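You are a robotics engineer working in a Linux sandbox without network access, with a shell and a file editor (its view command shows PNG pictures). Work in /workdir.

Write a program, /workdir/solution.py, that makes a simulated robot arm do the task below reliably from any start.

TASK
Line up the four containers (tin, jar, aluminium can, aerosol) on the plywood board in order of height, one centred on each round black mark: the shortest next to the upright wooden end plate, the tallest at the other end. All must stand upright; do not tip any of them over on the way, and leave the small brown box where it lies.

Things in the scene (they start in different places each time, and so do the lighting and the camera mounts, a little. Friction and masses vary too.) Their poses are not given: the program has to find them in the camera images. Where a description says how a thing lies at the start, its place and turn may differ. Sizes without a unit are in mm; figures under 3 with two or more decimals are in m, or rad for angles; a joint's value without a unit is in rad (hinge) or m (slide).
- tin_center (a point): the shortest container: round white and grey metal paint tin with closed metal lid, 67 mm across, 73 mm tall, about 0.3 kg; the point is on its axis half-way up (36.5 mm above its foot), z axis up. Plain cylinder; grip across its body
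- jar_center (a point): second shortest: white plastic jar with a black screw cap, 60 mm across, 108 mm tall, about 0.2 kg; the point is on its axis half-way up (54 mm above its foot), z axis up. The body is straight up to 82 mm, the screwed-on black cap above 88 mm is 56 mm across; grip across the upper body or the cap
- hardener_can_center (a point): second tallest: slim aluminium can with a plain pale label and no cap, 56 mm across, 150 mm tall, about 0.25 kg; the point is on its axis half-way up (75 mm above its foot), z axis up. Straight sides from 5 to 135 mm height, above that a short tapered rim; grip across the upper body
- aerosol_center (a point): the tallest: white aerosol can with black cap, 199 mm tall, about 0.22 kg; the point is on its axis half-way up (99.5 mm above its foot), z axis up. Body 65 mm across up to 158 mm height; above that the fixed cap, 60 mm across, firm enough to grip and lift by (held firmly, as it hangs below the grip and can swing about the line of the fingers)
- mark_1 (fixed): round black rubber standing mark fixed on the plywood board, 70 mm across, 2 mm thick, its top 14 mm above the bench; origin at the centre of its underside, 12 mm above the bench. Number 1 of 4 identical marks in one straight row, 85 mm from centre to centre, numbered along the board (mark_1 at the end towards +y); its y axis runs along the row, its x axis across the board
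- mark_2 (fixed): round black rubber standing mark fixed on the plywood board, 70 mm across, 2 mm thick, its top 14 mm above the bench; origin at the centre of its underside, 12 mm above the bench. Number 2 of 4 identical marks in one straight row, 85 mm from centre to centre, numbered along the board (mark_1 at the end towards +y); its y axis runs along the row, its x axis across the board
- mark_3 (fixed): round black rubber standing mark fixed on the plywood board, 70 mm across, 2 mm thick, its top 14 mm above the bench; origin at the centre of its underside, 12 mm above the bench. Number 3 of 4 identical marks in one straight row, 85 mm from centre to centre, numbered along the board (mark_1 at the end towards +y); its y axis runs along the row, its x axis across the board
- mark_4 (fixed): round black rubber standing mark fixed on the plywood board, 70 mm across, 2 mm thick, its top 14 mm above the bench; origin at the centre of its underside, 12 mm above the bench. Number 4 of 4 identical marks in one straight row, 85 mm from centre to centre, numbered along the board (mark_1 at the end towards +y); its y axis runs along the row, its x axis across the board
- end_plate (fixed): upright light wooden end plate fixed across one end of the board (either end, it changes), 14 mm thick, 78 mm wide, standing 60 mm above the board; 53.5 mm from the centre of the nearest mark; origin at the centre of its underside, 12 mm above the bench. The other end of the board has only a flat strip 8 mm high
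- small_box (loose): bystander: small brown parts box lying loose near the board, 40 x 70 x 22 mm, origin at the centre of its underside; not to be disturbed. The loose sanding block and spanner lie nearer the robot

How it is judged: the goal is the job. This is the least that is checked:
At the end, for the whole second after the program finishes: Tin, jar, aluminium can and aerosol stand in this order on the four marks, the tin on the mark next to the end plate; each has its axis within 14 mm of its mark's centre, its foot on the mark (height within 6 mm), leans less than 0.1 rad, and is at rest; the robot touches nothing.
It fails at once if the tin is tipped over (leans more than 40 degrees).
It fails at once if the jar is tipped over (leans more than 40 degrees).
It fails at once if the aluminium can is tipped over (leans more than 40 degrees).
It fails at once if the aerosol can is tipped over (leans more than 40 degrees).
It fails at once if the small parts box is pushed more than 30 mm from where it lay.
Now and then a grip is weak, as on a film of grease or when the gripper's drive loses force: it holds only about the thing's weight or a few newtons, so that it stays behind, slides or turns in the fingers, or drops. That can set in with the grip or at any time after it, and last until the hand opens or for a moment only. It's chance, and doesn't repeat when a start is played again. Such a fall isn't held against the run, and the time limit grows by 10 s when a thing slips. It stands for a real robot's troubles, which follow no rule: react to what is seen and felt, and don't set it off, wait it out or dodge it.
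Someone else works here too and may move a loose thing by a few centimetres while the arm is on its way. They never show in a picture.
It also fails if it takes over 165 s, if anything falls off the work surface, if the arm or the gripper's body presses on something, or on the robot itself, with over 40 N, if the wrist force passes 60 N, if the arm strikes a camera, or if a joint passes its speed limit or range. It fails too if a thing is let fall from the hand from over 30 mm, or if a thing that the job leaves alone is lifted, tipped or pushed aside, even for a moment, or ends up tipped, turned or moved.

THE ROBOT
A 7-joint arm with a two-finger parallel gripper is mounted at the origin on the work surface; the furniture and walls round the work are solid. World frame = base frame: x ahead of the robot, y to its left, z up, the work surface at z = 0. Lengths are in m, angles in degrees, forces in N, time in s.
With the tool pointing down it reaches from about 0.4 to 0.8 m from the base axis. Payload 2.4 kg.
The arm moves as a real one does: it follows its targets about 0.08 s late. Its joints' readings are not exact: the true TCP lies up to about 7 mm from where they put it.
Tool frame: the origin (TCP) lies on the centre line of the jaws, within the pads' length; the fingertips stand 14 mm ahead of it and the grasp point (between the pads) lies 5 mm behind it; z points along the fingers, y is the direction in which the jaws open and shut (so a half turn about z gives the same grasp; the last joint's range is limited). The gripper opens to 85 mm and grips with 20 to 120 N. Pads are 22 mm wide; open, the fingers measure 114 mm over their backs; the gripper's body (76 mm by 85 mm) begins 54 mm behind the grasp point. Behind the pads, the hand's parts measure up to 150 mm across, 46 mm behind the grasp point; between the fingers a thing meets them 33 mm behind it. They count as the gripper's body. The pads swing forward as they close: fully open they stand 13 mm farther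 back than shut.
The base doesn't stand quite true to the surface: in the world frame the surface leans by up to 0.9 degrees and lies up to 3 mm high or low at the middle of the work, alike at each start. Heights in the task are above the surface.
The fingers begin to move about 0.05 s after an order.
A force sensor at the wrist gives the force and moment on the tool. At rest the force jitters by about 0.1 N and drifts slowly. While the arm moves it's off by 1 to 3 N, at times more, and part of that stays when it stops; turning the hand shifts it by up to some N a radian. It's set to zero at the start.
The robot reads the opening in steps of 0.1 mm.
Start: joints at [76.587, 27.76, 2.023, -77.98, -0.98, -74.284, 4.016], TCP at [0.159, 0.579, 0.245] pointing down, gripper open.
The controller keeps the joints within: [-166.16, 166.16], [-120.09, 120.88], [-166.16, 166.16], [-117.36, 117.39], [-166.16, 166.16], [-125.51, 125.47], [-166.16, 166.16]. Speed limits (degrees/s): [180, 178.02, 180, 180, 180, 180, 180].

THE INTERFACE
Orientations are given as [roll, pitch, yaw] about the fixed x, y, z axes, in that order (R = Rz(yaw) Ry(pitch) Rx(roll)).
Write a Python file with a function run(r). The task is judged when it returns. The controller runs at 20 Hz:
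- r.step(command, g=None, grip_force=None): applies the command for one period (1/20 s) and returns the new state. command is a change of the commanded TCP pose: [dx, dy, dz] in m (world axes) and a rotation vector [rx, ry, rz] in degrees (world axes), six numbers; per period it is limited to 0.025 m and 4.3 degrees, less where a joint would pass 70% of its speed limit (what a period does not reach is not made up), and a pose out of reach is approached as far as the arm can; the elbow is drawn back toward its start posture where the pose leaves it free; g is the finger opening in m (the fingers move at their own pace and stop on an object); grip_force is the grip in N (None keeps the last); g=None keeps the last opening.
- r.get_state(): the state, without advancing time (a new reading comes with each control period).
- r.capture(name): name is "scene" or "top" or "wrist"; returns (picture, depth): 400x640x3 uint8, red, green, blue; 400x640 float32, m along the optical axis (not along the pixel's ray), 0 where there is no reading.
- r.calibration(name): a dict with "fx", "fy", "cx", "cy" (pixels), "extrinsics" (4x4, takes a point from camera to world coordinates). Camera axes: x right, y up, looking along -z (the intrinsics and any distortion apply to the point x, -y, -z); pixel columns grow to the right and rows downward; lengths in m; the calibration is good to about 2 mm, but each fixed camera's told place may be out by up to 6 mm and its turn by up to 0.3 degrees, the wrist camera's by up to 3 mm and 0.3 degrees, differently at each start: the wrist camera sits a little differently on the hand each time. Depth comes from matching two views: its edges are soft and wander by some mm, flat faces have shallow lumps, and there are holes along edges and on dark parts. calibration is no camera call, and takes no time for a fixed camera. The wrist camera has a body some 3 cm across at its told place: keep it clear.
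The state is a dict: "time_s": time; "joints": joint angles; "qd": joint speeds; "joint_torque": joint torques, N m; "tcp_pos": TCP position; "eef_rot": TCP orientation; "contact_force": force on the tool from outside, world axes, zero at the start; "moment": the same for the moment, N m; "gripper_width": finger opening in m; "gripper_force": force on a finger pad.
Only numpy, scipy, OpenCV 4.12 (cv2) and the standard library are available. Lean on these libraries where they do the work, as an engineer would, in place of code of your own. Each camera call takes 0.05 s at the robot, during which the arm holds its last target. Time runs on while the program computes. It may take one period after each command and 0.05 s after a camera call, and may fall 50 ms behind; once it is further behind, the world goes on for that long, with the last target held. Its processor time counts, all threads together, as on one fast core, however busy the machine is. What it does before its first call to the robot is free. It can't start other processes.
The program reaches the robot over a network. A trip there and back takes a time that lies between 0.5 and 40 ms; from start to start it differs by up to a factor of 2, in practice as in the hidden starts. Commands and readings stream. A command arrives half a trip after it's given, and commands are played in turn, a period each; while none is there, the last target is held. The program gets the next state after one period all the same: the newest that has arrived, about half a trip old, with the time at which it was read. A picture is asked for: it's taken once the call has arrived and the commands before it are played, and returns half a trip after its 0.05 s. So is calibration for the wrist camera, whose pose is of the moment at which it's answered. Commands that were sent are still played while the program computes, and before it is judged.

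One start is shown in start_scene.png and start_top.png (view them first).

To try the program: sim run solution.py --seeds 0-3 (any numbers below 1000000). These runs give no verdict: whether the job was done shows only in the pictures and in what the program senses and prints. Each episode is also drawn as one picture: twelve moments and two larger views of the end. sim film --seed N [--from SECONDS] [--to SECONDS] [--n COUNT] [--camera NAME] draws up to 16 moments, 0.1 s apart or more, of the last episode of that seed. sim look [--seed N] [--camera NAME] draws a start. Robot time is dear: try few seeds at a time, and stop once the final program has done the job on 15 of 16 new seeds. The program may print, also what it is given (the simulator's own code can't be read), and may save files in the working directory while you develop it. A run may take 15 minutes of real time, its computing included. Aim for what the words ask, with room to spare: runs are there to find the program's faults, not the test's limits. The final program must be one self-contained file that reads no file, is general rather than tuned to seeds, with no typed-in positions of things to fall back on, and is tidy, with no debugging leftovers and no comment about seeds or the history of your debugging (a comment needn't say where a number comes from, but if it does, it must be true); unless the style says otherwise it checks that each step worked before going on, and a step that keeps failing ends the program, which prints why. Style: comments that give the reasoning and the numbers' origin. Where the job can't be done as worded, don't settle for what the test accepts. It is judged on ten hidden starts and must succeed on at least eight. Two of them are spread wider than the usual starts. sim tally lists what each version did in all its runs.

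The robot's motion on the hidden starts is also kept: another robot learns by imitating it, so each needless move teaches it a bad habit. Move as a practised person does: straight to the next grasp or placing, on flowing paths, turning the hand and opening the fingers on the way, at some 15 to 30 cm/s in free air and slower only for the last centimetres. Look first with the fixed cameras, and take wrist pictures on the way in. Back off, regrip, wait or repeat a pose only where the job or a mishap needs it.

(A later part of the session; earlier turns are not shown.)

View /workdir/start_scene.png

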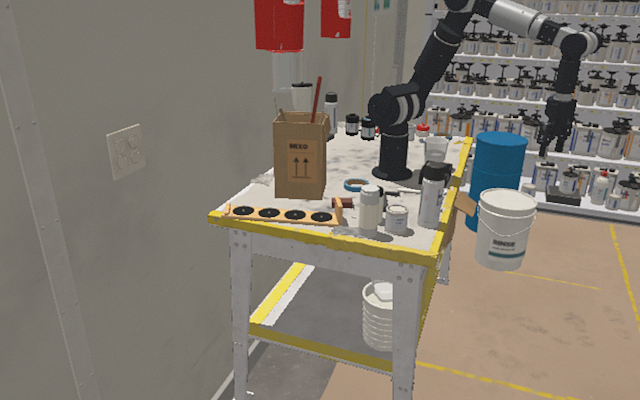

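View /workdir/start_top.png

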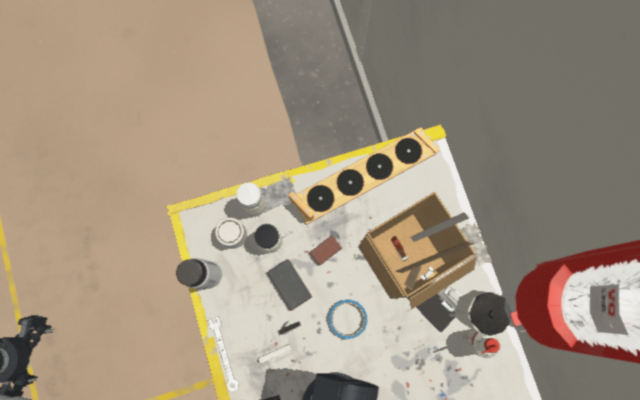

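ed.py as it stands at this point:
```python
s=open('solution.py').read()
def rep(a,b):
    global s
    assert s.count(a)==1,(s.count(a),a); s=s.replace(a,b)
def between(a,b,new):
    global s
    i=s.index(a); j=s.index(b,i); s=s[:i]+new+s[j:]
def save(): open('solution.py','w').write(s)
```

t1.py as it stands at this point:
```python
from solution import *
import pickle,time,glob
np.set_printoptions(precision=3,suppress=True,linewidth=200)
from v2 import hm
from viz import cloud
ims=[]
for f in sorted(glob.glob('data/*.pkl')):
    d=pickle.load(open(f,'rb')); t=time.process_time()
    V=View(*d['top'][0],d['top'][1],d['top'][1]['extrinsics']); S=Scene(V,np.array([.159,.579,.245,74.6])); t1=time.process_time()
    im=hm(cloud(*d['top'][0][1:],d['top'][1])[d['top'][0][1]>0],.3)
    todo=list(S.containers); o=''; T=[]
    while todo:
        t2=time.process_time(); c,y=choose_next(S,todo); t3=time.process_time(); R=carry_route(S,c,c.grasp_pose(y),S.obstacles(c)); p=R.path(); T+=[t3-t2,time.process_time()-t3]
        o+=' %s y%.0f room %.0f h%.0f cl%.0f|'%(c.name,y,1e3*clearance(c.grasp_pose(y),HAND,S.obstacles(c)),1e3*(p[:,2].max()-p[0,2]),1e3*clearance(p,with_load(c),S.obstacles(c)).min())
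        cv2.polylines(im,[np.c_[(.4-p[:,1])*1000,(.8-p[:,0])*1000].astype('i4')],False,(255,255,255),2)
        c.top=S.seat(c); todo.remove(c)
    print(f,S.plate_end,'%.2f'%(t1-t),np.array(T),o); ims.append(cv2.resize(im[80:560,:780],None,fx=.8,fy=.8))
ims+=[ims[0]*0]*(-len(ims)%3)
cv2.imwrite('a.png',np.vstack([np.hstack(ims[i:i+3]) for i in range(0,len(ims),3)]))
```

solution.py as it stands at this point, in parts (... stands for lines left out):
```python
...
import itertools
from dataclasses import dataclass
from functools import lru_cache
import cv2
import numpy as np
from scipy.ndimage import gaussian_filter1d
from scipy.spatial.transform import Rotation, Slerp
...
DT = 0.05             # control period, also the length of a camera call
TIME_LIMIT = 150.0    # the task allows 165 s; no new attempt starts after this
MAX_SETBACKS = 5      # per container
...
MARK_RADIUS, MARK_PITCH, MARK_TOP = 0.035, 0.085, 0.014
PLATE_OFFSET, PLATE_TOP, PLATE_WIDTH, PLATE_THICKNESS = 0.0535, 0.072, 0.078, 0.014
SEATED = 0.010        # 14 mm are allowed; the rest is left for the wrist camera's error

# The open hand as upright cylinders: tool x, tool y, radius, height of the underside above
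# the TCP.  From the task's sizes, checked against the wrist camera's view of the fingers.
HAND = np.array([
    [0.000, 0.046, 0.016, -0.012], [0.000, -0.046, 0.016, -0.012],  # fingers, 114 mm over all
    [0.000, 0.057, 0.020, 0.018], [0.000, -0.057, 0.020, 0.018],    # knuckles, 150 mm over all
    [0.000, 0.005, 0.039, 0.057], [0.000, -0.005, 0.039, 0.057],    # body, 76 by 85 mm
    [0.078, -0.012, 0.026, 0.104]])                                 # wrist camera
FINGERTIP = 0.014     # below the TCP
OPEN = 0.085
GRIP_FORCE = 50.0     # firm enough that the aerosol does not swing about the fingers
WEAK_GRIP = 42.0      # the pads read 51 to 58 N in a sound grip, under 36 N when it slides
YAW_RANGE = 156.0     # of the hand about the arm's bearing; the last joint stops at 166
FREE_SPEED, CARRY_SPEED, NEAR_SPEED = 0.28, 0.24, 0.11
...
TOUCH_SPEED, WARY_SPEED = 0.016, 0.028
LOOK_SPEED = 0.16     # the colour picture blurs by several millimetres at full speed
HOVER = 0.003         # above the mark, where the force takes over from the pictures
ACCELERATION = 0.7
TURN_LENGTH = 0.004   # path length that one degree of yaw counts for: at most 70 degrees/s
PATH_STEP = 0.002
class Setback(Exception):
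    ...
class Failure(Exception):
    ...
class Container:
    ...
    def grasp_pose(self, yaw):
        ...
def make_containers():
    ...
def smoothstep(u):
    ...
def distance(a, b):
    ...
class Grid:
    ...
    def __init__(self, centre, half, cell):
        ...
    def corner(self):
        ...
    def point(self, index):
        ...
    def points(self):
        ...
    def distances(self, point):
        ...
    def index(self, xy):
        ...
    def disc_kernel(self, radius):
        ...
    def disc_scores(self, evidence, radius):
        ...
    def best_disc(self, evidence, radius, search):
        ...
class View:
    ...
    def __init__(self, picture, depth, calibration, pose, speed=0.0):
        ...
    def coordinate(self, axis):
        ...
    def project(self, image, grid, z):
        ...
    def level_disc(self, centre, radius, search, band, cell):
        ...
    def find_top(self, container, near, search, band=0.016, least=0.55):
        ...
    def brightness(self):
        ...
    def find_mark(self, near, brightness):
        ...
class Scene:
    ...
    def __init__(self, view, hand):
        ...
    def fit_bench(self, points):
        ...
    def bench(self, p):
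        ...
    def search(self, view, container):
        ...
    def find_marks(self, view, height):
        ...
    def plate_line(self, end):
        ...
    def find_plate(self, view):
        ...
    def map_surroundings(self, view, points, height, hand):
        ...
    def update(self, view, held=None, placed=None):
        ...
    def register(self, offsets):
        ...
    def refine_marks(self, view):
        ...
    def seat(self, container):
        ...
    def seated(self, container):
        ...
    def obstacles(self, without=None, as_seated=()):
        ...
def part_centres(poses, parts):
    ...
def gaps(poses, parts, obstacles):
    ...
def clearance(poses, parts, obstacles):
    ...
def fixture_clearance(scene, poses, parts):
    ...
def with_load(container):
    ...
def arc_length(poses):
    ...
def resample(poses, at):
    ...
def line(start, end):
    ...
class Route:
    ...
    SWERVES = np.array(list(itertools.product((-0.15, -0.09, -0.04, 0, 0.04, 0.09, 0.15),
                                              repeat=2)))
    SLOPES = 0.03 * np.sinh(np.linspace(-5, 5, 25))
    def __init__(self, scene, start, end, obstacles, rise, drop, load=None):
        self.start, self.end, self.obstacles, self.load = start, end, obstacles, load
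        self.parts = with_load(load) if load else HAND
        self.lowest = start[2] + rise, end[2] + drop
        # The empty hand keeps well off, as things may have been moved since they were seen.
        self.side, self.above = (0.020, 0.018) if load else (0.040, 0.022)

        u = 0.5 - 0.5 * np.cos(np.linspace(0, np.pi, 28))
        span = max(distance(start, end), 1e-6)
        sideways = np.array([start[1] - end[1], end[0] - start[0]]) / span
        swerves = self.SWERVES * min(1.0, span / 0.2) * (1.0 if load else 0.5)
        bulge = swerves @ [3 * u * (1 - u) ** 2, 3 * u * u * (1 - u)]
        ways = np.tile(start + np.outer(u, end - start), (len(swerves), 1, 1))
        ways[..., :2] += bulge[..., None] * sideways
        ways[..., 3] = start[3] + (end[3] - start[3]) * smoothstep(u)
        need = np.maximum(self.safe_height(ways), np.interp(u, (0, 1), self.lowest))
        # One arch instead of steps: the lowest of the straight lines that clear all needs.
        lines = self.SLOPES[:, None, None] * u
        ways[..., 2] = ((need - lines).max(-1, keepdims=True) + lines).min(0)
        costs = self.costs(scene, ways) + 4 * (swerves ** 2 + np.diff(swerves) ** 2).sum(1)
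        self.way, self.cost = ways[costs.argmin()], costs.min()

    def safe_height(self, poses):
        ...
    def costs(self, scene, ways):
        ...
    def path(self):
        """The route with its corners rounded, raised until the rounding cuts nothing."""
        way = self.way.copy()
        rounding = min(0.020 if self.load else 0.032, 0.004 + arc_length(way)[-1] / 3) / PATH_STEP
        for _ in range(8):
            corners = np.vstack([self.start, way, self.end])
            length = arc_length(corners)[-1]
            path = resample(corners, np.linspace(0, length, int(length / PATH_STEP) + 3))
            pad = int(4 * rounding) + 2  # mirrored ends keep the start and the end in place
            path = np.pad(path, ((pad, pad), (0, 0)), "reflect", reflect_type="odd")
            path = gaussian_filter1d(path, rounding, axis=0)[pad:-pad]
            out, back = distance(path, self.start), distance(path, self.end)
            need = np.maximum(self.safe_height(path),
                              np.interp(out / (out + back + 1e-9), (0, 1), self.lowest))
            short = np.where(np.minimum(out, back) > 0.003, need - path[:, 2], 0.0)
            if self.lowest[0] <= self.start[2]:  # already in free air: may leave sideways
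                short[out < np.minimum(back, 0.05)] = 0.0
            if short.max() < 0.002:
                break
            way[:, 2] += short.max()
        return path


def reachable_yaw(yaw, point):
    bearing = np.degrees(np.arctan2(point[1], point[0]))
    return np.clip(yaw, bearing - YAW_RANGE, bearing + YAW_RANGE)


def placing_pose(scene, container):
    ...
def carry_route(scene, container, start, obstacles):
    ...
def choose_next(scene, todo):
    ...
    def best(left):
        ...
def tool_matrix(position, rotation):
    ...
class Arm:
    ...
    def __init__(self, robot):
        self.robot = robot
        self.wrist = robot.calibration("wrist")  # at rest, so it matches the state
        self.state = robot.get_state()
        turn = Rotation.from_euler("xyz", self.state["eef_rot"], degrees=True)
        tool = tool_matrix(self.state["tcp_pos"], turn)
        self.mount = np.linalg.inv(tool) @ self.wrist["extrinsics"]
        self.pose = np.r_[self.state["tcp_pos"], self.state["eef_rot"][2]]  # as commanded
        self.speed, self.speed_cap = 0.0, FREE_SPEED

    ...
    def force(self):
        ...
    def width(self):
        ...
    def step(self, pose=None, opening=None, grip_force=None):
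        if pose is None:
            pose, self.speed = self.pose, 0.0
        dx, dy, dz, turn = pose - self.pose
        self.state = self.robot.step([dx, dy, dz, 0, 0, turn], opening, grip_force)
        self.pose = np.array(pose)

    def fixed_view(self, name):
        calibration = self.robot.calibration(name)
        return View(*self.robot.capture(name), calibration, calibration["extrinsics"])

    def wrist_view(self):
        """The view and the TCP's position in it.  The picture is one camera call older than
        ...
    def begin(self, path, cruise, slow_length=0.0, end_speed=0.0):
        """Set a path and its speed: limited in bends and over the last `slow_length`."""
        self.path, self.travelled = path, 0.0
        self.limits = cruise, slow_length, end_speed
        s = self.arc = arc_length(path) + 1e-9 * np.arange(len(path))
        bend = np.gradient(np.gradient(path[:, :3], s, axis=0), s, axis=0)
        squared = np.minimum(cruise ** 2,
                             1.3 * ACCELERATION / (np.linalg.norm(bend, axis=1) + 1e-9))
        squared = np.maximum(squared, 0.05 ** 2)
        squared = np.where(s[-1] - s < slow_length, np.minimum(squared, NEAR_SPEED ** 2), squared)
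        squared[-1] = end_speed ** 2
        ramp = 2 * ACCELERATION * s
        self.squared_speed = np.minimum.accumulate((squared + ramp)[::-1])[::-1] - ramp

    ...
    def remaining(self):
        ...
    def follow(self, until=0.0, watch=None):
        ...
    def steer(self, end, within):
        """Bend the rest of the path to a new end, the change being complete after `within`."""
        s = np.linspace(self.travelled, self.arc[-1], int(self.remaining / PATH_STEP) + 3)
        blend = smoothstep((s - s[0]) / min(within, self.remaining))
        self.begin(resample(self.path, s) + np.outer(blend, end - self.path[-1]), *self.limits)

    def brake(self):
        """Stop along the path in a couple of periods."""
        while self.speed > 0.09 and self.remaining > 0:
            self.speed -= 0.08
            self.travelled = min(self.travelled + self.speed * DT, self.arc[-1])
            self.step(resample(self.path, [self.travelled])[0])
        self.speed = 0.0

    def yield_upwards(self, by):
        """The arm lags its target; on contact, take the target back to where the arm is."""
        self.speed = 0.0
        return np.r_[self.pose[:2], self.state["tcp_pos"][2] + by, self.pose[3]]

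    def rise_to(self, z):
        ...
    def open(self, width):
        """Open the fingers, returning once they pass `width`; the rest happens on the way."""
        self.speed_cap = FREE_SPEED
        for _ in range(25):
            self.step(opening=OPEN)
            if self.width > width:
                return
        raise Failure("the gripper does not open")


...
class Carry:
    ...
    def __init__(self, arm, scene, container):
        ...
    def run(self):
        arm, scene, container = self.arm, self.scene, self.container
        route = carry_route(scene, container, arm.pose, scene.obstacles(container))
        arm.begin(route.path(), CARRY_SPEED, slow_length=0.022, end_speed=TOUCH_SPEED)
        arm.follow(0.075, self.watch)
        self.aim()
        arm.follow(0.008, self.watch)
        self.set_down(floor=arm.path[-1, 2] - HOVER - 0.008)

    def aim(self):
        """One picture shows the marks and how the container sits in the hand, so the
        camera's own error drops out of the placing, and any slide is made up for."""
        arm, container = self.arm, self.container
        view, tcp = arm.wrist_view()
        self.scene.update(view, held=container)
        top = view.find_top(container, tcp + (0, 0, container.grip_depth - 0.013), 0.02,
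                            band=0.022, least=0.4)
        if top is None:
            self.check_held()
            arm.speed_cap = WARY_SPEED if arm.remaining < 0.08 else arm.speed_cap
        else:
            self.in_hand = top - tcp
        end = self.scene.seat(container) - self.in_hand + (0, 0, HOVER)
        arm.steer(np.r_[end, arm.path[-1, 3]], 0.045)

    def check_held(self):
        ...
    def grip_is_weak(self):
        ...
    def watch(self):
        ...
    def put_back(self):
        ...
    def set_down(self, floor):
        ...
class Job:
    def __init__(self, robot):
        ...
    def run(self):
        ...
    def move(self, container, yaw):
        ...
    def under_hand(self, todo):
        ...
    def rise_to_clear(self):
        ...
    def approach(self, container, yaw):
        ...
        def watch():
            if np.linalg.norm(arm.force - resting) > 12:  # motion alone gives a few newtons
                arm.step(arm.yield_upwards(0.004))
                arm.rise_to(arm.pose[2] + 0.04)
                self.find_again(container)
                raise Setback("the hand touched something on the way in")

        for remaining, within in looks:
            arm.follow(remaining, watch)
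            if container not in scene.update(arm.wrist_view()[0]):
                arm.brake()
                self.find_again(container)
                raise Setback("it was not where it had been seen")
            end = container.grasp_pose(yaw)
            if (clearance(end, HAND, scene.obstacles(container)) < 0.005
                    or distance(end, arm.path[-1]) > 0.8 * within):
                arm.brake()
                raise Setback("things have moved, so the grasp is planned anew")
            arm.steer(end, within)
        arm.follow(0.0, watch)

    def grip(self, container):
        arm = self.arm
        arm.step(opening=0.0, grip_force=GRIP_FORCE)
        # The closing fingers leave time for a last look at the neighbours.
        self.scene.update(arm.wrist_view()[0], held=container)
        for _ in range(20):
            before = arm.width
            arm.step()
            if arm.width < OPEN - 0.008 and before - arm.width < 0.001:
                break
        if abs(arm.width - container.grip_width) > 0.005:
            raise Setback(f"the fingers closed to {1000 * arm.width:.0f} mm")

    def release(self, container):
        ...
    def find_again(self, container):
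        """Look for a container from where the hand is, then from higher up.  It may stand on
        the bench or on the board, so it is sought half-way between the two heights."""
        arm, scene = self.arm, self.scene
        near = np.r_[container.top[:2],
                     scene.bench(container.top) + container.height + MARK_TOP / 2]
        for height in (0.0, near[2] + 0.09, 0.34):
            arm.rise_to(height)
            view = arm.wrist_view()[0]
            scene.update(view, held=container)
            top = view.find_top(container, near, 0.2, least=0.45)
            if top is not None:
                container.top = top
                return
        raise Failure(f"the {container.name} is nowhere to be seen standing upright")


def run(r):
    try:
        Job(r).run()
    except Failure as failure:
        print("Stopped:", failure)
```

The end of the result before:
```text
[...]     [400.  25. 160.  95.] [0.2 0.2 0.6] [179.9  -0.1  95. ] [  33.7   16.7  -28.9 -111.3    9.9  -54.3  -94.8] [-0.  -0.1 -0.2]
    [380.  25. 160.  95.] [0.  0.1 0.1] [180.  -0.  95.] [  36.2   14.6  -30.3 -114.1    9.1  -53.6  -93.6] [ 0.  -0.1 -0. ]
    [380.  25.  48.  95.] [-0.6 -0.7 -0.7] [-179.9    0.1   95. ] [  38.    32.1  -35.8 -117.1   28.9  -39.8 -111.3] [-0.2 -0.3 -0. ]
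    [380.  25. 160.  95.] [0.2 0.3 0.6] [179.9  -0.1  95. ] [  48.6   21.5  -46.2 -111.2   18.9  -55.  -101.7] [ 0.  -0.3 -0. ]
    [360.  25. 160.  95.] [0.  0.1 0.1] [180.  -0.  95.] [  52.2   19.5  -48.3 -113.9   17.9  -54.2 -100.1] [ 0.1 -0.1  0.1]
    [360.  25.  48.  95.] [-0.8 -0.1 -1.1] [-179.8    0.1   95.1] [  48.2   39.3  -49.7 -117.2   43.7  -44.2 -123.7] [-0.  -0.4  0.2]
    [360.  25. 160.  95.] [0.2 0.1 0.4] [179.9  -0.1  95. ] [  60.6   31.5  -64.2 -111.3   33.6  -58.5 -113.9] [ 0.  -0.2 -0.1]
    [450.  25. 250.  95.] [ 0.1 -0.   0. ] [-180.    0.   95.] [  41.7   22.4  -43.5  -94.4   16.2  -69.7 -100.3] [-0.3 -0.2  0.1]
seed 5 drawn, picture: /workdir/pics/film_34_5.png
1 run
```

```bash
cd /workdir; python3 - <<'E'
from ed import *
rep('''    bearing = np.degrees(np.arctan2(point[1], point[0]))
    return np.clip(yaw, bearing - YAW_RANGE, bearing + YAW_RANGE)
''','''    """Inside 0.43 m the elbow swings out, which used 32 degrees of the last joint's range
    when measured at 0.36 m."""
    bearing = np.degrees(np.arctan2(point[1], point[0]))
    span = YAW_RANGE - 32 * max(0.0, 0.43 - np.hypot(point[0], point[1])) / 0.07
    return np.clip(yaw, bearing - span, bearing + span)
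''')
rep('''            short = np.where(np.minimum(out, back) > 0.003, need - path[:, 2], 0.0)
            if self.lowest[0] <= self.start[2]:  # already in free air: may leave sideways
                short[out < np.minimum(back, 0.05)] = 0.0
            if short.max() < 0.002:
                break
            way[:, 2] += short.max()
''','''            short = np.where(np.minimum(out, back) > 0.003, need - path[:, 2], 0.0)
            if short.max() < 0.002:
                break
            halves = [short.max(where=half, initial=0.0) for half in (out < back, out >= back)]
            way[:, 2] += np.interp(self.SAMPLES, (0, 1), halves)
''')
rep('for _ in range(8):','for _ in range(12):')
rep('''    SLOPES = ''','''    SAMPLES = 0.5 - 0.5 * np.cos(np.linspace(0, np.pi, 28))  # densest at the ends
    SLOPES = ''')
rep('u = 0.5 - 0.5 * np.cos(np.linspace(0, np.pi, 28))','u = self.SAMPLES')
rep('''        """Set a path and its speed: limited in bends and over the last `slow_length`."""
        self.path, self.travelled = path, 0.0
        self.limits = cruise, slow_length, end_speed
''','''        self.speed_cap, self.limits = cruise, (slow_length, end_speed)
        self.set_path(path)

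    def set_path(self, path):
        """The path and its speed: limited in bends and over the last `slow_length`."""
        self.path, self.travelled = path, 0.0
        slow_length, end_speed = self.limits
''')
rep('''        squared = np.minimum(cruise ** 2,
                             1.3 * ACCELERATION / (np.linalg.norm(bend, axis=1) + 1e-9))
        squared = np.maximum(squared, 0.05 ** 2)
''','''        squared = np.clip(1.3 * ACCELERATION / (np.linalg.norm(bend, axis=1) + 1e-9),
                          0.05 ** 2, FREE_SPEED ** 2)
''')
rep('self.begin(resample(self.path, s) + np.outer(blend, end - self.path[-1]), *self.limits)','self.set_path(resample(self.path, s) + np.outer(blend, end - self.path[-1]))')
rep('''        self.speed_cap = FREE_SPEED
        for _ in range(25)''','''        for _ in range(25)''')
rep('''        self.speed, self.speed_cap = 0.0, FREE_SPEED
''','''        self.speed = 0.0
''')
rep('''            arm.steer(end, within)
        arm.follow(0.0, watch)
''','''            arm.steer(end, within)
            arm.speed_cap = LOOK_SPEED
        arm.follow(0.0, watch)
''')
rep('''        arm.follow(0.075, self.watch)
        self.aim()
''','''        arm.follow(0.075, self.watch)
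        arm.speed_cap = min(arm.speed_cap, LOOK_SPEED)
        self.aim()
''')
rep('''            arm.speed_cap = WARY_SPEED if arm.remaining < 0.08 else arm.speed_cap
''','''            if arm.remaining < 0.08:
                arm.speed_cap = WARY_SPEED
''')
rep('''        near = np.r_[container.top[:2],
                     scene.bench(container.top) + container.height + MARK_TOP / 2]
''','''        near = np.r_[container.top[:2], scene.bench(container.top) + container.height + 0.005]
''')
rep('sought half-way between','sought between')
rep('[0.000, 0.057, 0.020, 0.018], [0.000, -0.057, 0.020, 0.018]','[0.000, 0.055, 0.022, 0.018], [0.000, -0.055, 0.022, 0.018]')
rep('''    def fixed_view(self''','''    def check_tracking(self):
        """At rest: if the controller has cut a command short, count on from where the arm is."""
        turn = (self.state["eef_rot"][2] - self.pose[3] + 180) % 360 - 180
        if np.linalg.norm(self.state["tcp_pos"] - self.pose[:3]) > 0.005 or abs(turn) > 2:
            self.pose = np.r_[self.state["tcp_pos"], self.pose[3] + turn]

    def fixed_view(self''')
rep('''        if abs(arm.width - container.grip_width) > 0.005:''','''        arm.check_tracking()
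        if abs(arm.width - container.grip_width) > 0.005:''')
save()
s=open('dbg.py').read()
s=s.replace("def run(r):","""_u=Scene.update
def _up(self,view,held=None,placed=None):
    b={c:c.top.copy() for c in self.containers}; first=self.shift is None; o=_u(self,view,held,placed)
    for c in self.containers:
        d=distance(c.top,b[c]+(self.shift if first and self.shift is not None else 0))
        if d>.0055 and c is not placed: _ev.append('JUMP(%s %.0f)'%(c.name,d*1e3))
    return o
Scene.update=_up
def run(r):""")
open('dbg.py','w').write(s)
E
cat > inj.py <<'E'

_n={}
def _once(k):
    _n[k]=_n.get(k,0)+1; return _n[k]==1
_aim=Carry.aim
def _aim2(self):
    _aim(self); a=self.arm
    if self.container.name=='can' and _once('mis'): a.steer(a.path[-1]+(.012,.006,0,0),.04)
    if self.container.name=='jar' and _once('drop'):
        a.steer(a.path[-1]+(-.004,.009,0,0),.03); a.follow(.02,self.watch); a.step(opening=OPEN)
        for i in range(6): a.step()
        a.rise_to(a.pose[2]+.035); a.step(opening=0.)
        for i in range(6): a.step()
Carry.aim=_aim2
_g=Job.grip
def _g2(self,c):
    if c.name=='aerosol' and _once('miss'): self.arm.rise_to(self.arm.pose[2]+.05)
    _g(self,c)
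Job.grip=_g2
E
OMP_NUM_THREADS=1 python3 t1.py;  cat solution.py dbg.py inj.py > devinj.py; sim run devinj.py --seeds 4,7
```

```text
data/g00.pkl 3 0.08 [0.101 0.005 0.039 0.005 0.013 0.004 0.003 0.005]  tin y121 room 22 h184 cl11| jar y46 room 21 h108 cl20| can y121 room 132 h57 cl27| aerosol y121 room 374 h55 cl24|
data/g01.pkl 3 0.07 [0.101 0.005 0.037 0.005 0.012 0.004 0.003 0.004]  jar y27 room 19 h57 cl19| tin y110 room 17 h239 cl11| can y117 room 113 h113 cl27| aerosol y117 room 178 h55 cl25|
data/g02.pkl 0 0.06 [0.099 0.004 0.036 0.004 0.012 0.004 0.003 0.004]  aerosol y117 room 1000 h103 cl32| can y124 room 19 h103 cl14| jar y117 room 50 h107 cl18| tin y117 room 137 h108 cl10|
data/g03.pkl 0 0.06 [0.101 0.005 0.038 0.004 0.013 0.004 0.003 0.004]  aerosol y116 room 1000 h101 cl22| can y116 room 148 h133 cl14| jar y116 room 45 h105 cl18| tin y116 room 154 h108 cl10|
data/g04.pkl 3 0.06 [0.101 0.005 0.036 0.004 0.012 0.004 0.003 0.004]  tin y48 room 15 h151 cl11| jar y116 room 49 h58 cl22| can y116 room 21 h57 cl21| aerosol y116 room 340 h54 cl24|
data/g05.pkl 3 0.06 [0.095 0.005 0.036 0.005 0.012 0.005 0.003 0.004]  tin y133 room 9 h58 cl9| jar y43 room 15 h231 cl15| can y118 room 24 h240 cl23| aerosol y118 room 246 h55 cl24|
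data/g06.pkl 0 0.06 [0.109 0.005 0.04  0.004 0.014 0.005 0.003 0.004]  aerosol y119 room 1000 h146 cl23| can y119 room 85 h108 cl14| jar y119 room 48 h106 cl18| tin y119 room 85 h107 cl10|
data/g07.pkl 0 0.06 [0.102 0.005 0.039 0.005 0.012 0.004 0.003 0.004]  aerosol y119 room 1000 h100 cl38| can y119 room 64 h135 cl14| jar y119 room 77 h103 cl18| tin y119 room 229 h109 cl10|
seed 4: ran (34.63 s, 0.27 s of it while the program computed)
  peaks (forces smoothed over 0.04 s; joint_speed as a share of its limit): {'wrist_N': 15.36, 'joint_speed': 0.31}
  printed:
    15.3 s, jar: it slipped out of the fingers
    21.7 s, can: it does not stand on the centre of its mark
    28.6 s, aerosol: the fingers closed to 0 mm
    Done. Distance from the marks' centres: tin 2.3 mm, jar 8.6 mm, can 1.9 mm, aerosol 0.4 mm
    log 026177 | 0.0 tin y48 in29 dz-1 F13 | 8.5 jar y116 WEAK(13.66-14.76 h29) in28 dz55 F0 | 15.3 can y116 in27 dz-1 F16 | 21.7 can y116 in28 dz-1 F15 | 23.7 aerosol y116 | 28.6 aerosol y116 in25 dz-1 F12 slow [(0.3, 0.19)]
seed 7: ran (34.23 s, 0.3 s of it while the program computed)
  peaks (forces smoothed over 0.04 s; joint_speed as a share of its limit): {'wrist_N': 21.07, 'joint_speed': 0.34}
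  printed:
    5.3 s, aerosol: the fingers closed to 0 mm
    17.4 s, can: it does not stand on the centre of its mark
    26.2 s, jar: it slipped out of the fingers
    Done. Distance from the marks' centres: tin 2.0 mm, jar 9.5 mm, can 0.6 mm, aerosol 1.0 mm
    log 939372 | 0.0 aerosol y119 | 5.3 aerosol y119 in25 dz-1 F3 | 9.6 can y119 in29 dz0 F11 | 17.4 can y119 in28 dz-0 F12 | 19.4 jar y119 WEAK(24.62-25.72 h33) in28 dz58 F-0 | 26.2 tin y119 in29 dz1 F24 slow [(0.3, 0.17)]
seed 4 drawn, picture: /workdir/pics/film_36_4.png
seed 7 drawn, picture: /workdir/pics/film_36_7.png
2 run
```

View /workdir/pics/film_36_7.png

```bash
cd /workdir; cat solution.py
```

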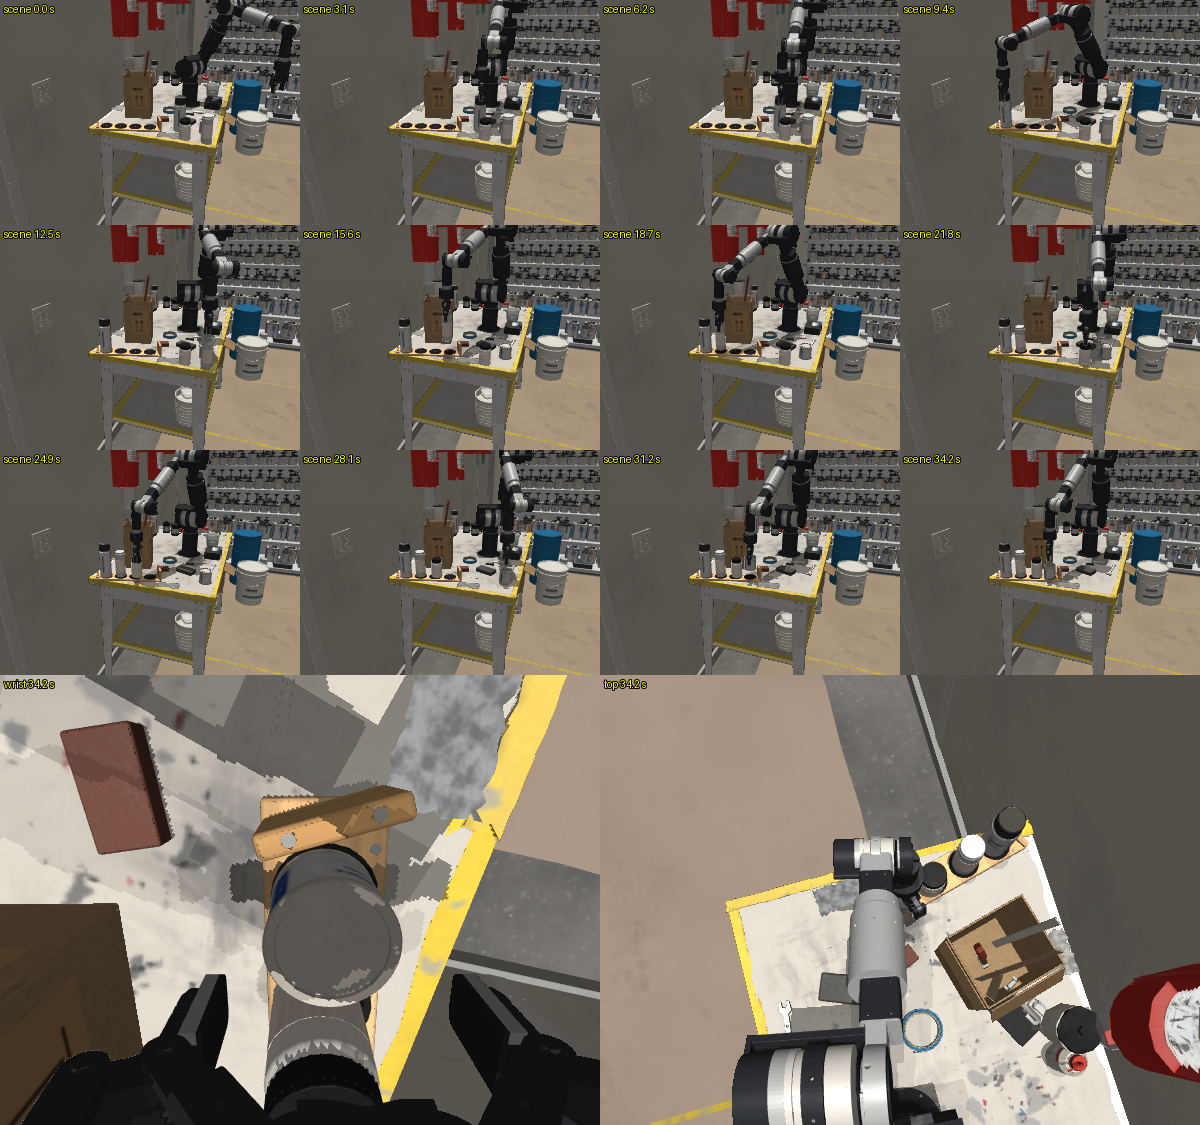

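```text
"""Line up four containers by height on the marks of the plywood board.

The top camera gives a first map, good to a centimetre or so.  Wrist pictures, taken on the
way in to each grasp and each placing, refine it to about a millimetre and show what has been
moved or has slipped.  Every container is gripped from above and carried low, because a grip
may fail at any time and a short fall leaves it standing.  The order of the four is chosen so
that the hand fits beside the neighbours and the carries stay short and low.

Lengths are in m, angles in degrees, forces in N.  A pose is [x, y, z, yaw] of the TCP with
the fingers pointing down.
"""
import itertools
from dataclasses import dataclass
from functools import lru_cache

import cv2
import numpy as np
from scipy.ndimage import gaussian_filter1d
from scipy.spatial.transform import Rotation, Slerp

cv2.setNumThreads(1)  # all threads' time counts, so more of them only add overhead

DT = 0.05             # control period, also the length of a camera call
TIME_LIMIT = 150.0    # the task allows 165 s; no new attempt starts after this
MAX_SETBACKS = 5      # per container

# The board, from the task's description.
MARK_RADIUS, MARK_PITCH, MARK_TOP = 0.035, 0.085, 0.014
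PLATE_OFFSET, PLATE_TOP, PLATE_WIDTH, PLATE_THICKNESS = 0.0535, 0.072, 0.078, 0.014
SEATED = 0.010        # 14 mm are allowed; the rest is left for the wrist camera's error

# The open hand as upright cylinders: tool x, tool y, radius, height of the underside above
# the TCP.  From the task's sizes, checked against the wrist camera's view of the fingers.
HAND = np.array([
    [0.000, 0.046, 0.016, -0.012], [0.000, -0.046, 0.016, -0.012],  # fingers, 114 mm over all
    [0.000, 0.055, 0.022, 0.018], [0.000, -0.055, 0.022, 0.018],    # knuckles, 150 mm over all
    [0.000, 0.005, 0.039, 0.057], [0.000, -0.005, 0.039, 0.057],    # body, 76 by 85 mm
    [0.078, -0.012, 0.026, 0.104]])                                 # wrist camera
FINGERTIP = 0.014     # below the TCP
OPEN = 0.085
GRIP_FORCE = 50.0     # firm enough that the aerosol does not swing about the fingers
WEAK_GRIP = 42.0      # the pads read 51 to 58 N in a sound grip, under 36 N when it slides
YAW_RANGE = 156.0     # of the hand about the arm's bearing; the last joint stops at 166

FREE_SPEED, CARRY_SPEED, NEAR_SPEED = 0.28, 0.24, 0.11
# Contact builds up by some 10 N per mm and the arm answers 0.1 s late, so a foot meets its
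# mark at TOUCH_SPEED, and at no more than WARY_SPEED when its height is in doubt.
TOUCH_SPEED, WARY_SPEED = 0.016, 0.028
LOOK_SPEED = 0.16     # the colour picture blurs by several millimetres at full speed
HOVER = 0.003         # above the mark, where the force takes over from the pictures
ACCELERATION = 0.7
TURN_LENGTH = 0.004   # path length that one degree of yaw counts for: at most 70 degrees/s
PATH_STEP = 0.002


class Setback(Exception):
    """A step did not work; the job goes on from what is seen next."""


class Failure(Exception):
    """The job cannot be finished."""


@dataclass(eq=False)
class Container:
    name: str
    height: float
    radius: float
    top_radius: float
    grip_width: float
    grip_depth: float          # of the TCP below the top
    top: np.ndarray = None     # centre of the top face, as last seen
    mark: int = None           # index into Scene.marks
    setbacks: int = 0

    def grasp_pose(self, yaw):
        return np.r_[self.top[:2], self.top[2] - self.grip_depth, yaw]


def make_containers():
    """Shortest first.  A top meets the hand 38 mm behind the TCP, so 28 mm is as deep as the
    grip goes; on the aerosol it is less, to keep the pads on the 41 mm high cap.  Top radii
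    and grip widths are as measured, and the tin's top is its lid, 3 mm below the rim."""
    return [Container("tin", 0.070, 0.0335, 0.033, 0.066, 0.028),
            Container("jar", 0.108, 0.030, 0.028, 0.058, 0.028),
            Container("can", 0.150, 0.028, 0.026, 0.055, 0.028),
            Container("aerosol", 0.199, 0.0325, 0.028, 0.057, 0.025)]


def smoothstep(u):
    u = np.clip(u, 0.0, 1.0)
    return u * u * (3.0 - 2.0 * u)


def distance(a, b):
    """Horizontal distance."""
    return np.hypot(a[..., 0] - b[..., 0], a[..., 1] - b[..., 1])


# ---------------------------------------------------------------------------- seeing

class Grid:
    """A square of level cells about a point; axis 0 runs along x."""

    def __init__(self, centre, half, cell):
        n = int(round(half / cell))
        self.cell, self.size = cell, 2 * n + 1
        self.centre = np.array(centre[:2])

    @property
    def corner(self):
        return self.centre - self.size // 2 * self.cell

    def point(self, index):
        return self.corner + np.asarray(index) * self.cell

    def points(self):
        return self.point(np.moveaxis(np.indices((self.size, self.size)), 0, -1))

    def distances(self, point):
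        x, y = (self.corner - point[:2])[:, None] + np.arange(self.size) * self.cell
        return np.hypot(x[:, None], y)

    def index(self, xy):
        ij = np.clip(np.rint((xy - self.corner) / self.cell), 0, self.size - 1).astype(int)
        return ij[..., 0], ij[..., 1]

    def disc_kernel(self, radius):
        """Positive over the disc and negative in a 7 mm ring round it."""
        outer = radius + 0.007
        n = int(outer / self.cell)
        d = np.hypot(*np.mgrid[-n:n + 1, -n:n + 1]) * self.cell
        kernel = np.clip((radius - d) / 0.003, -1, 1) * (d < outer)
        return (kernel / np.abs(kernel).sum()).astype(np.float32)

    def disc_scores(self, evidence, radius):
        """How well a disc fits at each cell, up to 1.  Evidence is +1 for the disc's face,
        -1 for anything else and 0 where hidden, so a partly hidden disc is still centred."""
        return cv2.filter2D(evidence.astype(np.float32), -1, self.disc_kernel(radius),
                            borderType=cv2.BORDER_CONSTANT)

    def best_disc(self, evidence, radius, search):
        """Centre and score of the best disc within `search` of the grid's middle."""
        scores = self.disc_scores(evidence, radius)
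        scores[self.distances(self.centre) > search] = -1
        index = np.unravel_index(scores.argmax(), scores.shape)
        return self.point(index), scores[index]


class View:
    """One picture with its depth, and the camera's pose when it was taken."""

    def __init__(self, picture, depth, calibration, pose, speed=0.0):
        self.picture, self.speed = picture, speed
        self.origin, self.axes = pose[:3, 3], pose[:3, :3]
        c = calibration
        self.lens = np.array([[c["fx"], 0, -c["cx"]], [0, -c["fy"], -c["cy"]], [0, 0, -1.0]])
        self.to_ray = (self.axes @ np.linalg.inv(self.lens)).astype(np.float32)
        # Black caps and marks are speckled with holes: fill them from the nearest surface.
        depth = np.where(depth > 0, depth, np.float32(99))
        depth = np.where(depth < 99, depth, cv2.erode(depth, np.ones((5, 5))))
        self.depth = np.where(depth < 99, depth, np.float32(np.nan))
        self.z = self.coordinate(2)

    def coordinate(self, axis):
        """World x, y or z of every pixel."""
        v, u = (np.arange(n, dtype=np.float32) for n in self.depth.shape)
        a, b, c = self.to_ray[axis]
        return np.float32(self.origin[axis]) + self.depth * (a * u + (b * v + c)[:, None])

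    def project(self, image, grid, z):
        """The image as it falls on the grid at height z; NaN outside the picture."""
        cells = np.array([[0, grid.cell, grid.corner[0] - self.origin[0]],
                          [grid.cell, 0, grid.corner[1] - self.origin[1]],
                          [0, 0, z - self.origin[2]]])
        return cv2.warpPerspective(image, self.lens @ self.axes.T @ cells, (grid.size,) * 2,
                                   flags=cv2.INTER_NEAREST | cv2.WARP_INVERSE_MAP,
                                   borderValue=(np.nan,) * 4)

    def level_disc(self, centre, radius, search, band, cell):
        """The best level disc within `band` of the centre's height: (centre, score)."""
        grid = Grid(centre, search + radius + 0.007, cell)
        z = self.project(self.z, grid, centre[2])
        face = np.abs(z - centre[2]) < band
        xy, score = grid.best_disc(1.0 * face - (z <= centre[2] - band), radius, search)
        face &= grid.distances(xy) < 0.7 * radius
        return (np.r_[xy, np.median(z[face])], score) if face.any() else (centre, 0.0)

    def find_top(self, container, near, search, band=0.016, least=0.55):
        """Centre of the container's top face, or None.  The heights differ by 35 mm or more,
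        so a band of 16 mm tells them apart; a second, thin band demands a flat face."""
        if near[2] + band > self.origin[2] - 0.04:
            return None
        top, score = self.level_disc(near, container.top_radius, search, band, 0.003)
        if score < 0.3:
            return None
        noise = 0.003 + 0.003 * np.linalg.norm(top - self.origin)  # grows with range
        top, score = self.level_disc(top, container.top_radius, 0.012, noise, 0.001)
        return top if score > least and distance(top, near) < search else None

    def brightness(self):
        red, green, blue = cv2.split(self.picture)
        return cv2.max(cv2.max(red, green), blue).astype(np.float32)

    def find_mark(self, near, brightness):
        """Centre of a mark's top near the given point and the share of it in view, or None."""
        search = 0.022
        grid = Grid(near, search + MARK_RADIUS + 0.007, 0.001)
        middle = grid.distances(near) < 0.026
        z = self.project(self.z, grid, near[2])
        level = middle & (np.abs(z - near[2]) < 0.013)
        if level.sum() < 0.4 * middle.sum():
            return None
        height = np.median(z[level])
        value = self.project(brightness, grid, height)
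        # Rubber in the light is still darker than plywood in the shade, so the limit is
        # taken from the lighter part of the rubber itself.
        rubber = value[level & np.isfinite(value)]
        rubber = rubber[rubber <= 2.5 * np.percentile(rubber, 25)]
        limit = 1.45 * np.percentile(rubber, 85) + 8
        evidence = (1.0 * (value < limit) - (value >= limit)) * ~(z > height + 0.010)
        xy, score = grid.best_disc(evidence, MARK_RADIUS, search)
        in_view = np.abs(evidence[grid.distances(xy) < MARK_RADIUS + 0.007]).mean()
        return (np.r_[xy, height], in_view) if in_view > 0.5 and score > 0.85 * in_view else None


class Scene:
    """What is known of the bench: containers, marks, end plate, tall fixtures and edges."""

    def __init__(self, view, hand):
        self.containers = make_containers()
        self.map = Grid((0.0, 0.0), 0.9, 0.005)
        self.shift = None        # from the top camera's frame to the wrist camera's
        self.mark_weight = 0.0
        points = np.dstack([view.coordinate(axis) for axis in range(3)])
        self.fit_bench(points)
        height = points[..., 2] - self.bench(points)
        for container in self.containers:
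            container.top = self.search(view, container)
            if container.top is None:
                raise Failure(f"the top camera shows no upright {container.name}")
        self.find_marks(view, height)
        self.find_plate(view)
        self.map_surroundings(view, points, height, hand)

    def fit_bench(self, points):
        """The bench is the one large surface near z = 0; trim the rest away in steps."""
        p = points[::4, ::4].reshape(-1, 3)
        p = p[np.abs(p[:, 2]) < 0.03]
        design, keep = np.c_[p[:, :2], np.ones(len(p))], np.ones(len(p), bool)
        for limit in (0.012, 0.008, 0.005, 0.005):
            self.plane = np.linalg.lstsq(design[keep], p[keep, 2], rcond=None)[0]
            keep = np.abs(design @ self.plane - p[:, 2]) < limit

    def bench(self, p):
        return p[..., 0] * self.plane[0] + p[..., 1] * self.plane[1] + self.plane[2]

    def search(self, view, container):
        """Look for a container in all the space that the arm reaches ahead of it."""
        ahead = np.array([0.55, 0.0])
        grid = Grid(ahead, 0.6, 0.004)
        cells = grid.points()
        height = view.project(view.z, grid, self.bench(ahead) + container.height)
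        off = height - self.bench(cells) - container.height - 0.004
        scores = grid.disc_scores(1.0 * (np.abs(off) < 0.016) - (off <= -0.016),
                                  container.top_radius)
        reach = distance(cells, np.zeros(2))
        scores[(reach < 0.3) | (reach > 0.85)] = 0
        # Other cans stand along the wall, beside the base; a disc there must fit far better.
        scores[np.abs(cells[..., 1]) > 1.7 * cells[..., 0]] *= 0.7
        xy = grid.point(np.unravel_index(scores.argmax(), scores.shape))
        near = np.r_[xy, self.bench(xy) + container.height + 0.004]
        return view.find_top(container, near, 0.02, least=0.35)

    def find_marks(self, view, height):
        """The four dark discs at board height that make an evenly spaced row."""
        value = view.brightness()
        bench = np.median(value[np.abs(height) < 0.005])
        low = ~(np.abs(height - MARK_TOP) > 0.025)
        ahead = np.array([0.55, 0.0])
        grid = Grid(ahead, 0.45, 0.002)
        steps = (1.5 - np.arange(4)) * MARK_PITCH
        # The marks read 0.22 to 0.36 of the bench's brightness, depending on the light.
        for limit in (0.42, 0.52, 0.32):
            dark = (low & (value < limit * bench)).astype(np.float32)
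            evidence = view.project(2 * dark - 1, grid, self.bench(ahead) + MARK_TOP)
            fits = grid.disc_scores(np.nan_to_num(evidence), MARK_RADIUS) > 0.62
            blobs = cv2.connectedComponentsWithStats(fits.astype(np.uint8))[3][1:]
            discs = sorted(grid.point(blobs[:, ::-1]), key=lambda p: -p[1])
            for four in map(np.array, itertools.combinations(discs[:12], 4)):
                along = steps @ four
                along /= np.linalg.norm(along)  # towards mark_1, the +y end
                row = four.mean(0) + np.outer(steps, along)
                if distance(row, four).max() < 0.007:
                    self.along, self.marks = along, np.c_[row, self.bench(row) + MARK_TOP]
                    return
        raise Failure("the top camera shows no row of four marks")

    def plate_line(self, end):
        """Points along the top of a plate that stands next to mark `end` (0 or 3)."""
        mark, outward = self.marks[end], self.along * (1 if end == 0 else -1)
        across = np.outer(np.linspace(-0.5, 0.5, 7) * (PLATE_WIDTH - PLATE_THICKNESS),
                          (-outward[1], outward[0]))
        xy = mark[:2] + PLATE_OFFSET * outward + across
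        return np.c_[xy, np.full(len(xy), mark[2] - MARK_TOP + PLATE_TOP)]

    def find_plate(self, view):
        """The plate's top is 72 mm up, the strip at the other end 20 mm."""
        error = {}
        for end in (0, 3):
            line = self.plate_line(end)
< truncated lines 312-601 >
        return self.state["gripper_width"]

    def step(self, pose=None, opening=None, grip_force=None):
        if pose is None:
            pose, self.speed = self.pose, 0.0
        dx, dy, dz, turn = pose - self.pose
        self.state = self.robot.step([dx, dy, dz, 0, 0, turn], opening, grip_force)
        self.pose = np.array(pose)

    def check_tracking(self):
        """At rest: if the controller has cut a command short, count on from where the arm is."""
        turn = (self.state["eef_rot"][2] - self.pose[3] + 180) % 360 - 180
        if np.linalg.norm(self.state["tcp_pos"] - self.pose[:3]) > 0.005 or abs(turn) > 2:
            self.pose = np.r_[self.state["tcp_pos"], self.pose[3] + turn]

    def fixed_view(self, name):
        calibration = self.robot.calibration(name)
        return View(*self.robot.capture(name), calibration, calibration["extrinsics"])

    def wrist_view(self):
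        """The view and the TCP's position in it.  The picture is one camera call older than
        the state that follows it, so the pose is interpolated between two states."""
        before = self.robot.get_state()
        images = self.robot.capture("wrist")
        after = self.state = self.robot.get_state()
        u = np.clip(1 - DT / max(after["time_s"] - before["time_s"], DT), 0, 1)
        turns = Rotation.from_euler("xyz", [before["eef_rot"], after["eef_rot"]], degrees=True)
        tcp = (1 - u) * before["tcp_pos"] + u * after["tcp_pos"]
        pose = tool_matrix(tcp, Slerp([0, 1], turns)(u)) @ self.mount
        return View(*images, self.wrist, pose, self.speed), tcp

    def begin(self, path, cruise, slow_length=0.0, end_speed=0.0):
        self.speed_cap, self.limits = cruise, (slow_length, end_speed)
        self.set_path(path)

    def set_path(self, path):
        """The path and its speed: limited in bends and over the last `slow_length`."""
        self.path, self.travelled = path, 0.0
        slow_length, end_speed = self.limits
        s = self.arc = arc_length(path) + 1e-9 * np.arange(len(path))
        bend = np.gradient(np.gradient(path[:, :3], s, axis=0), s, axis=0)
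        squared = np.clip(1.3 * ACCELERATION / (np.linalg.norm(bend, axis=1) + 1e-9),
                          0.05 ** 2, FREE_SPEED ** 2)
        squared = np.where(s[-1] - s < slow_length, np.minimum(squared, NEAR_SPEED ** 2), squared)
        squared[-1] = end_speed ** 2
        ramp = 2 * ACCELERATION * s
        self.squared_speed = np.minimum.accumulate((squared + ramp)[::-1])[::-1] - ramp

    @property
    def remaining(self):
        return self.arc[-1] - self.travelled

    def follow(self, until=0.0, watch=None):
        """Go on until only `until` of the path remains, calling `watch` each period.  The
        arm gets there slowly enough for a picture."""
        while self.remaining > until + 1e-6:
            ahead = self.travelled + 0.5 * self.speed * DT
            allowed = np.sqrt(max(np.interp(ahead, self.arc, self.squared_speed), 0.0))
            easing = np.sqrt(LOOK_SPEED ** 2
                             + 2 * ACCELERATION * max(self.arc[-1] - until - ahead, 0.0))
            allowed = min(allowed, easing, self.speed + ACCELERATION * DT, self.speed_cap)
            self.speed = max(allowed, TOUCH_SPEED)
            self.travelled = min(self.travelled + self.speed * DT, self.arc[-1])
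            self.step(resample(self.path, [self.travelled])[0])
            if watch:
                watch()

    def steer(self, end, within):
        """Bend the rest of the path to a new end, the change being complete after `within`."""
        s = np.linspace(self.travelled, self.arc[-1], int(self.remaining / PATH_STEP) + 3)
        blend = smoothstep((s - s[0]) / min(within, self.remaining))
        self.set_path(resample(self.path, s) + np.outer(blend, end - self.path[-1]))

    def brake(self):
        """Stop along the path in a couple of periods."""
        while self.speed > 0.09 and self.remaining > 0:
            self.speed -= 0.08
            self.travelled = min(self.travelled + self.speed * DT, self.arc[-1])
            self.step(resample(self.path, [self.travelled])[0])
        self.speed = 0.0

    def yield_upwards(self, by):
        """The arm lags its target; on contact, take the target back to where the arm is."""
        self.speed = 0.0
        return np.r_[self.pose[:2], self.state["tcp_pos"][2] + by, self.pose[3]]

    def rise_to(self, z):
        if z > self.pose[2] + 0.001:
            self.speed = 0.0
            self.begin(line(self.pose, np.r_[self.pose[:2], z, self.pose[3]]), FREE_SPEED)
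            self.follow()

    def open(self, width):
        """Open the fingers, returning once they pass `width`; the rest happens on the way."""
        for _ in range(25):
            self.step(opening=OPEN)
            if self.width > width:
                return
        raise Failure("the gripper does not open")


# ---------------------------------------------------------------------------- the job

class Carry:
    """One container's way from its grasp to its mark, watched for slipping."""

    def __init__(self, arm, scene, container):
        self.arm, self.scene, self.container = arm, scene, container
        self.gripped, self.weak = arm.width, False
        self.trail = [arm.pose]
        self.in_hand = np.array([0, 0, container.grip_depth])  # top, from the TCP

    def run(self):
        arm, scene, container = self.arm, self.scene, self.container
        route = carry_route(scene, container, arm.pose, scene.obstacles(container))
        arm.begin(route.path(), CARRY_SPEED, slow_length=0.022, end_speed=TOUCH_SPEED)
        arm.follow(0.075, self.watch)
        arm.speed_cap = min(arm.speed_cap, LOOK_SPEED)
        self.aim()
        arm.follow(0.008, self.watch)
        self.set_down(floor=arm.path[-1, 2] - HOVER - 0.008)

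    def aim(self):
        """One picture shows the marks and how the container sits in the hand, so the
        camera's own error drops out of the placing, and any slide is made up for."""
        arm, container = self.arm, self.container
        view, tcp = arm.wrist_view()
        self.scene.update(view, held=container)
        top = view.find_top(container, tcp + (0, 0, container.grip_depth - 0.013), 0.02,
                            band=0.022, least=0.4)
        if top is None:
            self.check_held()
            if arm.remaining < 0.08:
                arm.speed_cap = WARY_SPEED
        else:
            self.in_hand = top - tcp
        end = self.scene.seat(container) - self.in_hand + (0, 0, HOVER)
        arm.steer(np.r_[end, arm.path[-1, 3]], 0.045)

    def check_held(self):
        arm = self.arm
        if arm.width < self.gripped - 0.006:  # more than any container tapers at its top
            arm.brake()
            raise Setback("it slipped out of the fingers")
        self.container.top = np.r_[(arm.state["tcp_pos"] + self.in_hand)[:2],
                                   self.container.top[2]]

    def grip_is_weak(self):
        return self.arm.state["gripper_force"] < WEAK_GRIP

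    def watch(self):
        arm = self.arm
        self.check_held()
        self.trail.append(arm.pose)
        was_weak, self.weak = self.weak, self.grip_is_weak()
        if self.weak and distance(arm.pose, self.trail[0]) < 0.04:
            arm.brake()
            arm.step()
            self.check_held()
            if self.grip_is_weak():
                self.put_back()
            was_weak, self.weak = True, False
        if was_weak and not self.weak and arm.remaining > 0.008:
            self.aim()  # it holds again, but lower in the fingers
        elif self.weak and arm.remaining < 0.04:
            arm.speed_cap = WARY_SPEED

    def put_back(self):
        """A sliding container would not last the way, so stand it where it came from."""
        arm = self.arm
        back = np.array([arm.pose] + self.trail[::-1])
        arm.begin(resample(back, np.linspace(0, arc_length(back)[-1], 40)), NEAR_SPEED)
        arm.follow(0.038, self.check_held)  # it can have slid by the pads' length at most
        arm.speed_cap = WARY_SPEED
        self.set_down(floor=back[-1, 2])
        raise Setback("the grip was weak, so it was put back")

    def set_down(self, floor):
        """Finish the path and go on down to `floor`, until the foot is felt to land."""
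        arm = self.arm
        hanging = arm.force[2]
        while arm.force[2] < min(hanging, 0.0) + 5 and arm.pose[2] > floor + 1e-4:
            if arm.remaining > 1e-5:
                arm.follow(arm.remaining - 2e-6)
            else:
                arm.step(arm.pose - (0, 0, TOUCH_SPEED * DT, 0))
            self.check_held()
        arm.step(arm.yield_upwards(0.0005), opening=OPEN)


class Job:
    def __init__(self, robot):
        self.arm = Arm(robot)
        self.scene = Scene(self.arm.fixed_view("top"), self.arm.pose)

    def run(self):
        arm, scene = self.arm, self.scene
        while todo := [c for c in scene.containers if not scene.seated(c)]:
            if arm.state["time_s"] > TIME_LIMIT:
                raise Failure("out of time")
            container, yaw = self.under_hand(todo) or choose_next(scene, todo)
            try:
                self.move(container, yaw)
            except Setback as setback:
                print(f"{arm.state['time_s']:.1f} s, {container.name}: {setback}")
                container.setbacks += 1
                if container.setbacks >= MAX_SETBACKS:
                    raise Failure(f"the {container.name} keeps failing: {setback}")
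            if all(map(scene.seated, scene.containers)):
                arm.rise_to(arm.pose[2] + self.rise_to_clear() + 0.02)
                scene.update(arm.wrist_view()[0])
        errors = (f"{c.name} {1000 * distance(c.top, scene.seat(c)):.1f} mm"
                  for c in scene.containers)
        print("Done. Distance from the marks' centres:", ", ".join(errors))

    def move(self, container, yaw):
        self.approach(container, yaw)
        try:
            self.grip(container)
            Carry(self.arm, self.scene, container).run()
        except Setback:
            self.arm.open(OPEN - 0.008)
            self.find_again(container)
            raise
        self.release(container)

    def under_hand(self, todo):
        """After a slip: the container straight below the fingers, and the present yaw."""
        pose = self.arm.pose
        for container in todo:
            room = clearance(container.grasp_pose(pose[3]), HAND, self.scene.obstacles(container))
            if distance(container.top, pose) < 0.007 and room > 0.006:
                return container, pose[3]
        return None

    def rise_to_clear(self):
        """How far the fingers must go straight up to be off the container between them."""
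        pose = self.arm.pose
        tops = [c.top[2] for c in self.scene.containers if distance(c.top, pose) < 0.07]
        return max([0.0] + [top + FINGERTIP + 0.008 - pose[2] for top in tops])

    def approach(self, container, yaw):
        """Bring the open fingers round the container, looking for it on the way down."""
        arm, scene = self.arm, self.scene
        end = container.grasp_pose(yaw)
        entry = container.grip_depth + FINGERTIP  # the fingertips are level with the top
        if self.under_hand([container]) == (container, yaw):  # it has only just been seen
            path, looks = line(arm.pose, end), []
        else:
            route = Route(scene, arm.pose, end, scene.obstacles(), self.rise_to_clear(),
                          entry + 0.01)
            path = route.path()
            # One look before the hand is among the containers, with 50 mm of path to steer
            # in; on a long way down a second one before the fingers reach the top.
            among = route.safe_height(end) - route.above - end[2]
            looks = [(among + 0.055, 0.05)]
            if among > entry + 0.03:
                looks.append((entry + 0.035, 0.03))
        arm.begin(path, FREE_SPEED, slow_length=entry)
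        resting = arm.force

        def watch():
            if np.linalg.norm(arm.force - resting) > 12:  # motion alone gives a few newtons
                arm.step(arm.yield_upwards(0.004))
                arm.rise_to(arm.pose[2] + 0.04)
                self.find_again(container)
                raise Setback("the hand touched something on the way in")

        for remaining, within in looks:
            arm.follow(remaining, watch)
            if container not in scene.update(arm.wrist_view()[0]):
                arm.brake()
                self.find_again(container)
                raise Setback("it was not where it had been seen")
            end = container.grasp_pose(yaw)
            if (clearance(end, HAND, scene.obstacles(container)) < 0.005
                    or distance(end, arm.path[-1]) > 0.8 * within):
                arm.brake()
                raise Setback("things have moved, so the grasp is planned anew")
            arm.steer(end, within)
            arm.speed_cap = LOOK_SPEED
        arm.follow(0.0, watch)

    def grip(self, container):
        arm = self.arm
        arm.step(opening=0.0, grip_force=GRIP_FORCE)
        # The closing fingers leave time for a last look at the neighbours.
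        self.scene.update(arm.wrist_view()[0], held=container)
        for _ in range(20):
            before = arm.width
            arm.step()
            if arm.width < OPEN - 0.008 and before - arm.width < 0.001:
                break
        arm.check_tracking()
        if abs(arm.width - container.grip_width) > 0.005:
            raise Setback(f"the fingers closed to {1000 * arm.width:.0f} mm")

    def release(self, container):
        arm, scene = self.arm, self.scene
        container.top[2] = scene.seat(container)[2]
        arm.open(container.grip_width + 0.006)
        if container not in scene.update(arm.wrist_view()[0], placed=container):
            self.find_again(container)
        if not scene.seated(container):
            raise Setback("it does not stand on the centre of its mark")

    def find_again(self, container):
        """Look for a container from where the hand is, then from higher up.  It may stand on
        the bench or on the board, so it is sought between the two heights."""
        arm, scene = self.arm, self.scene
        near = np.r_[container.top[:2], scene.bench(container.top) + container.height + 0.005]
        for height in (0.0, near[2] + 0.09, 0.34):
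            arm.rise_to(height)
            view = arm.wrist_view()[0]
            scene.update(view, held=container)
            top = view.find_top(container, near, 0.2, least=0.45)
            if top is not None:
                container.top = top
                return
        raise Failure(f"the {container.name} is nowhere to be seen standing upright")


def run(r):
    try:
        Job(r).run()
    except Failure as failure:
        print("Stopped:", failure)
```

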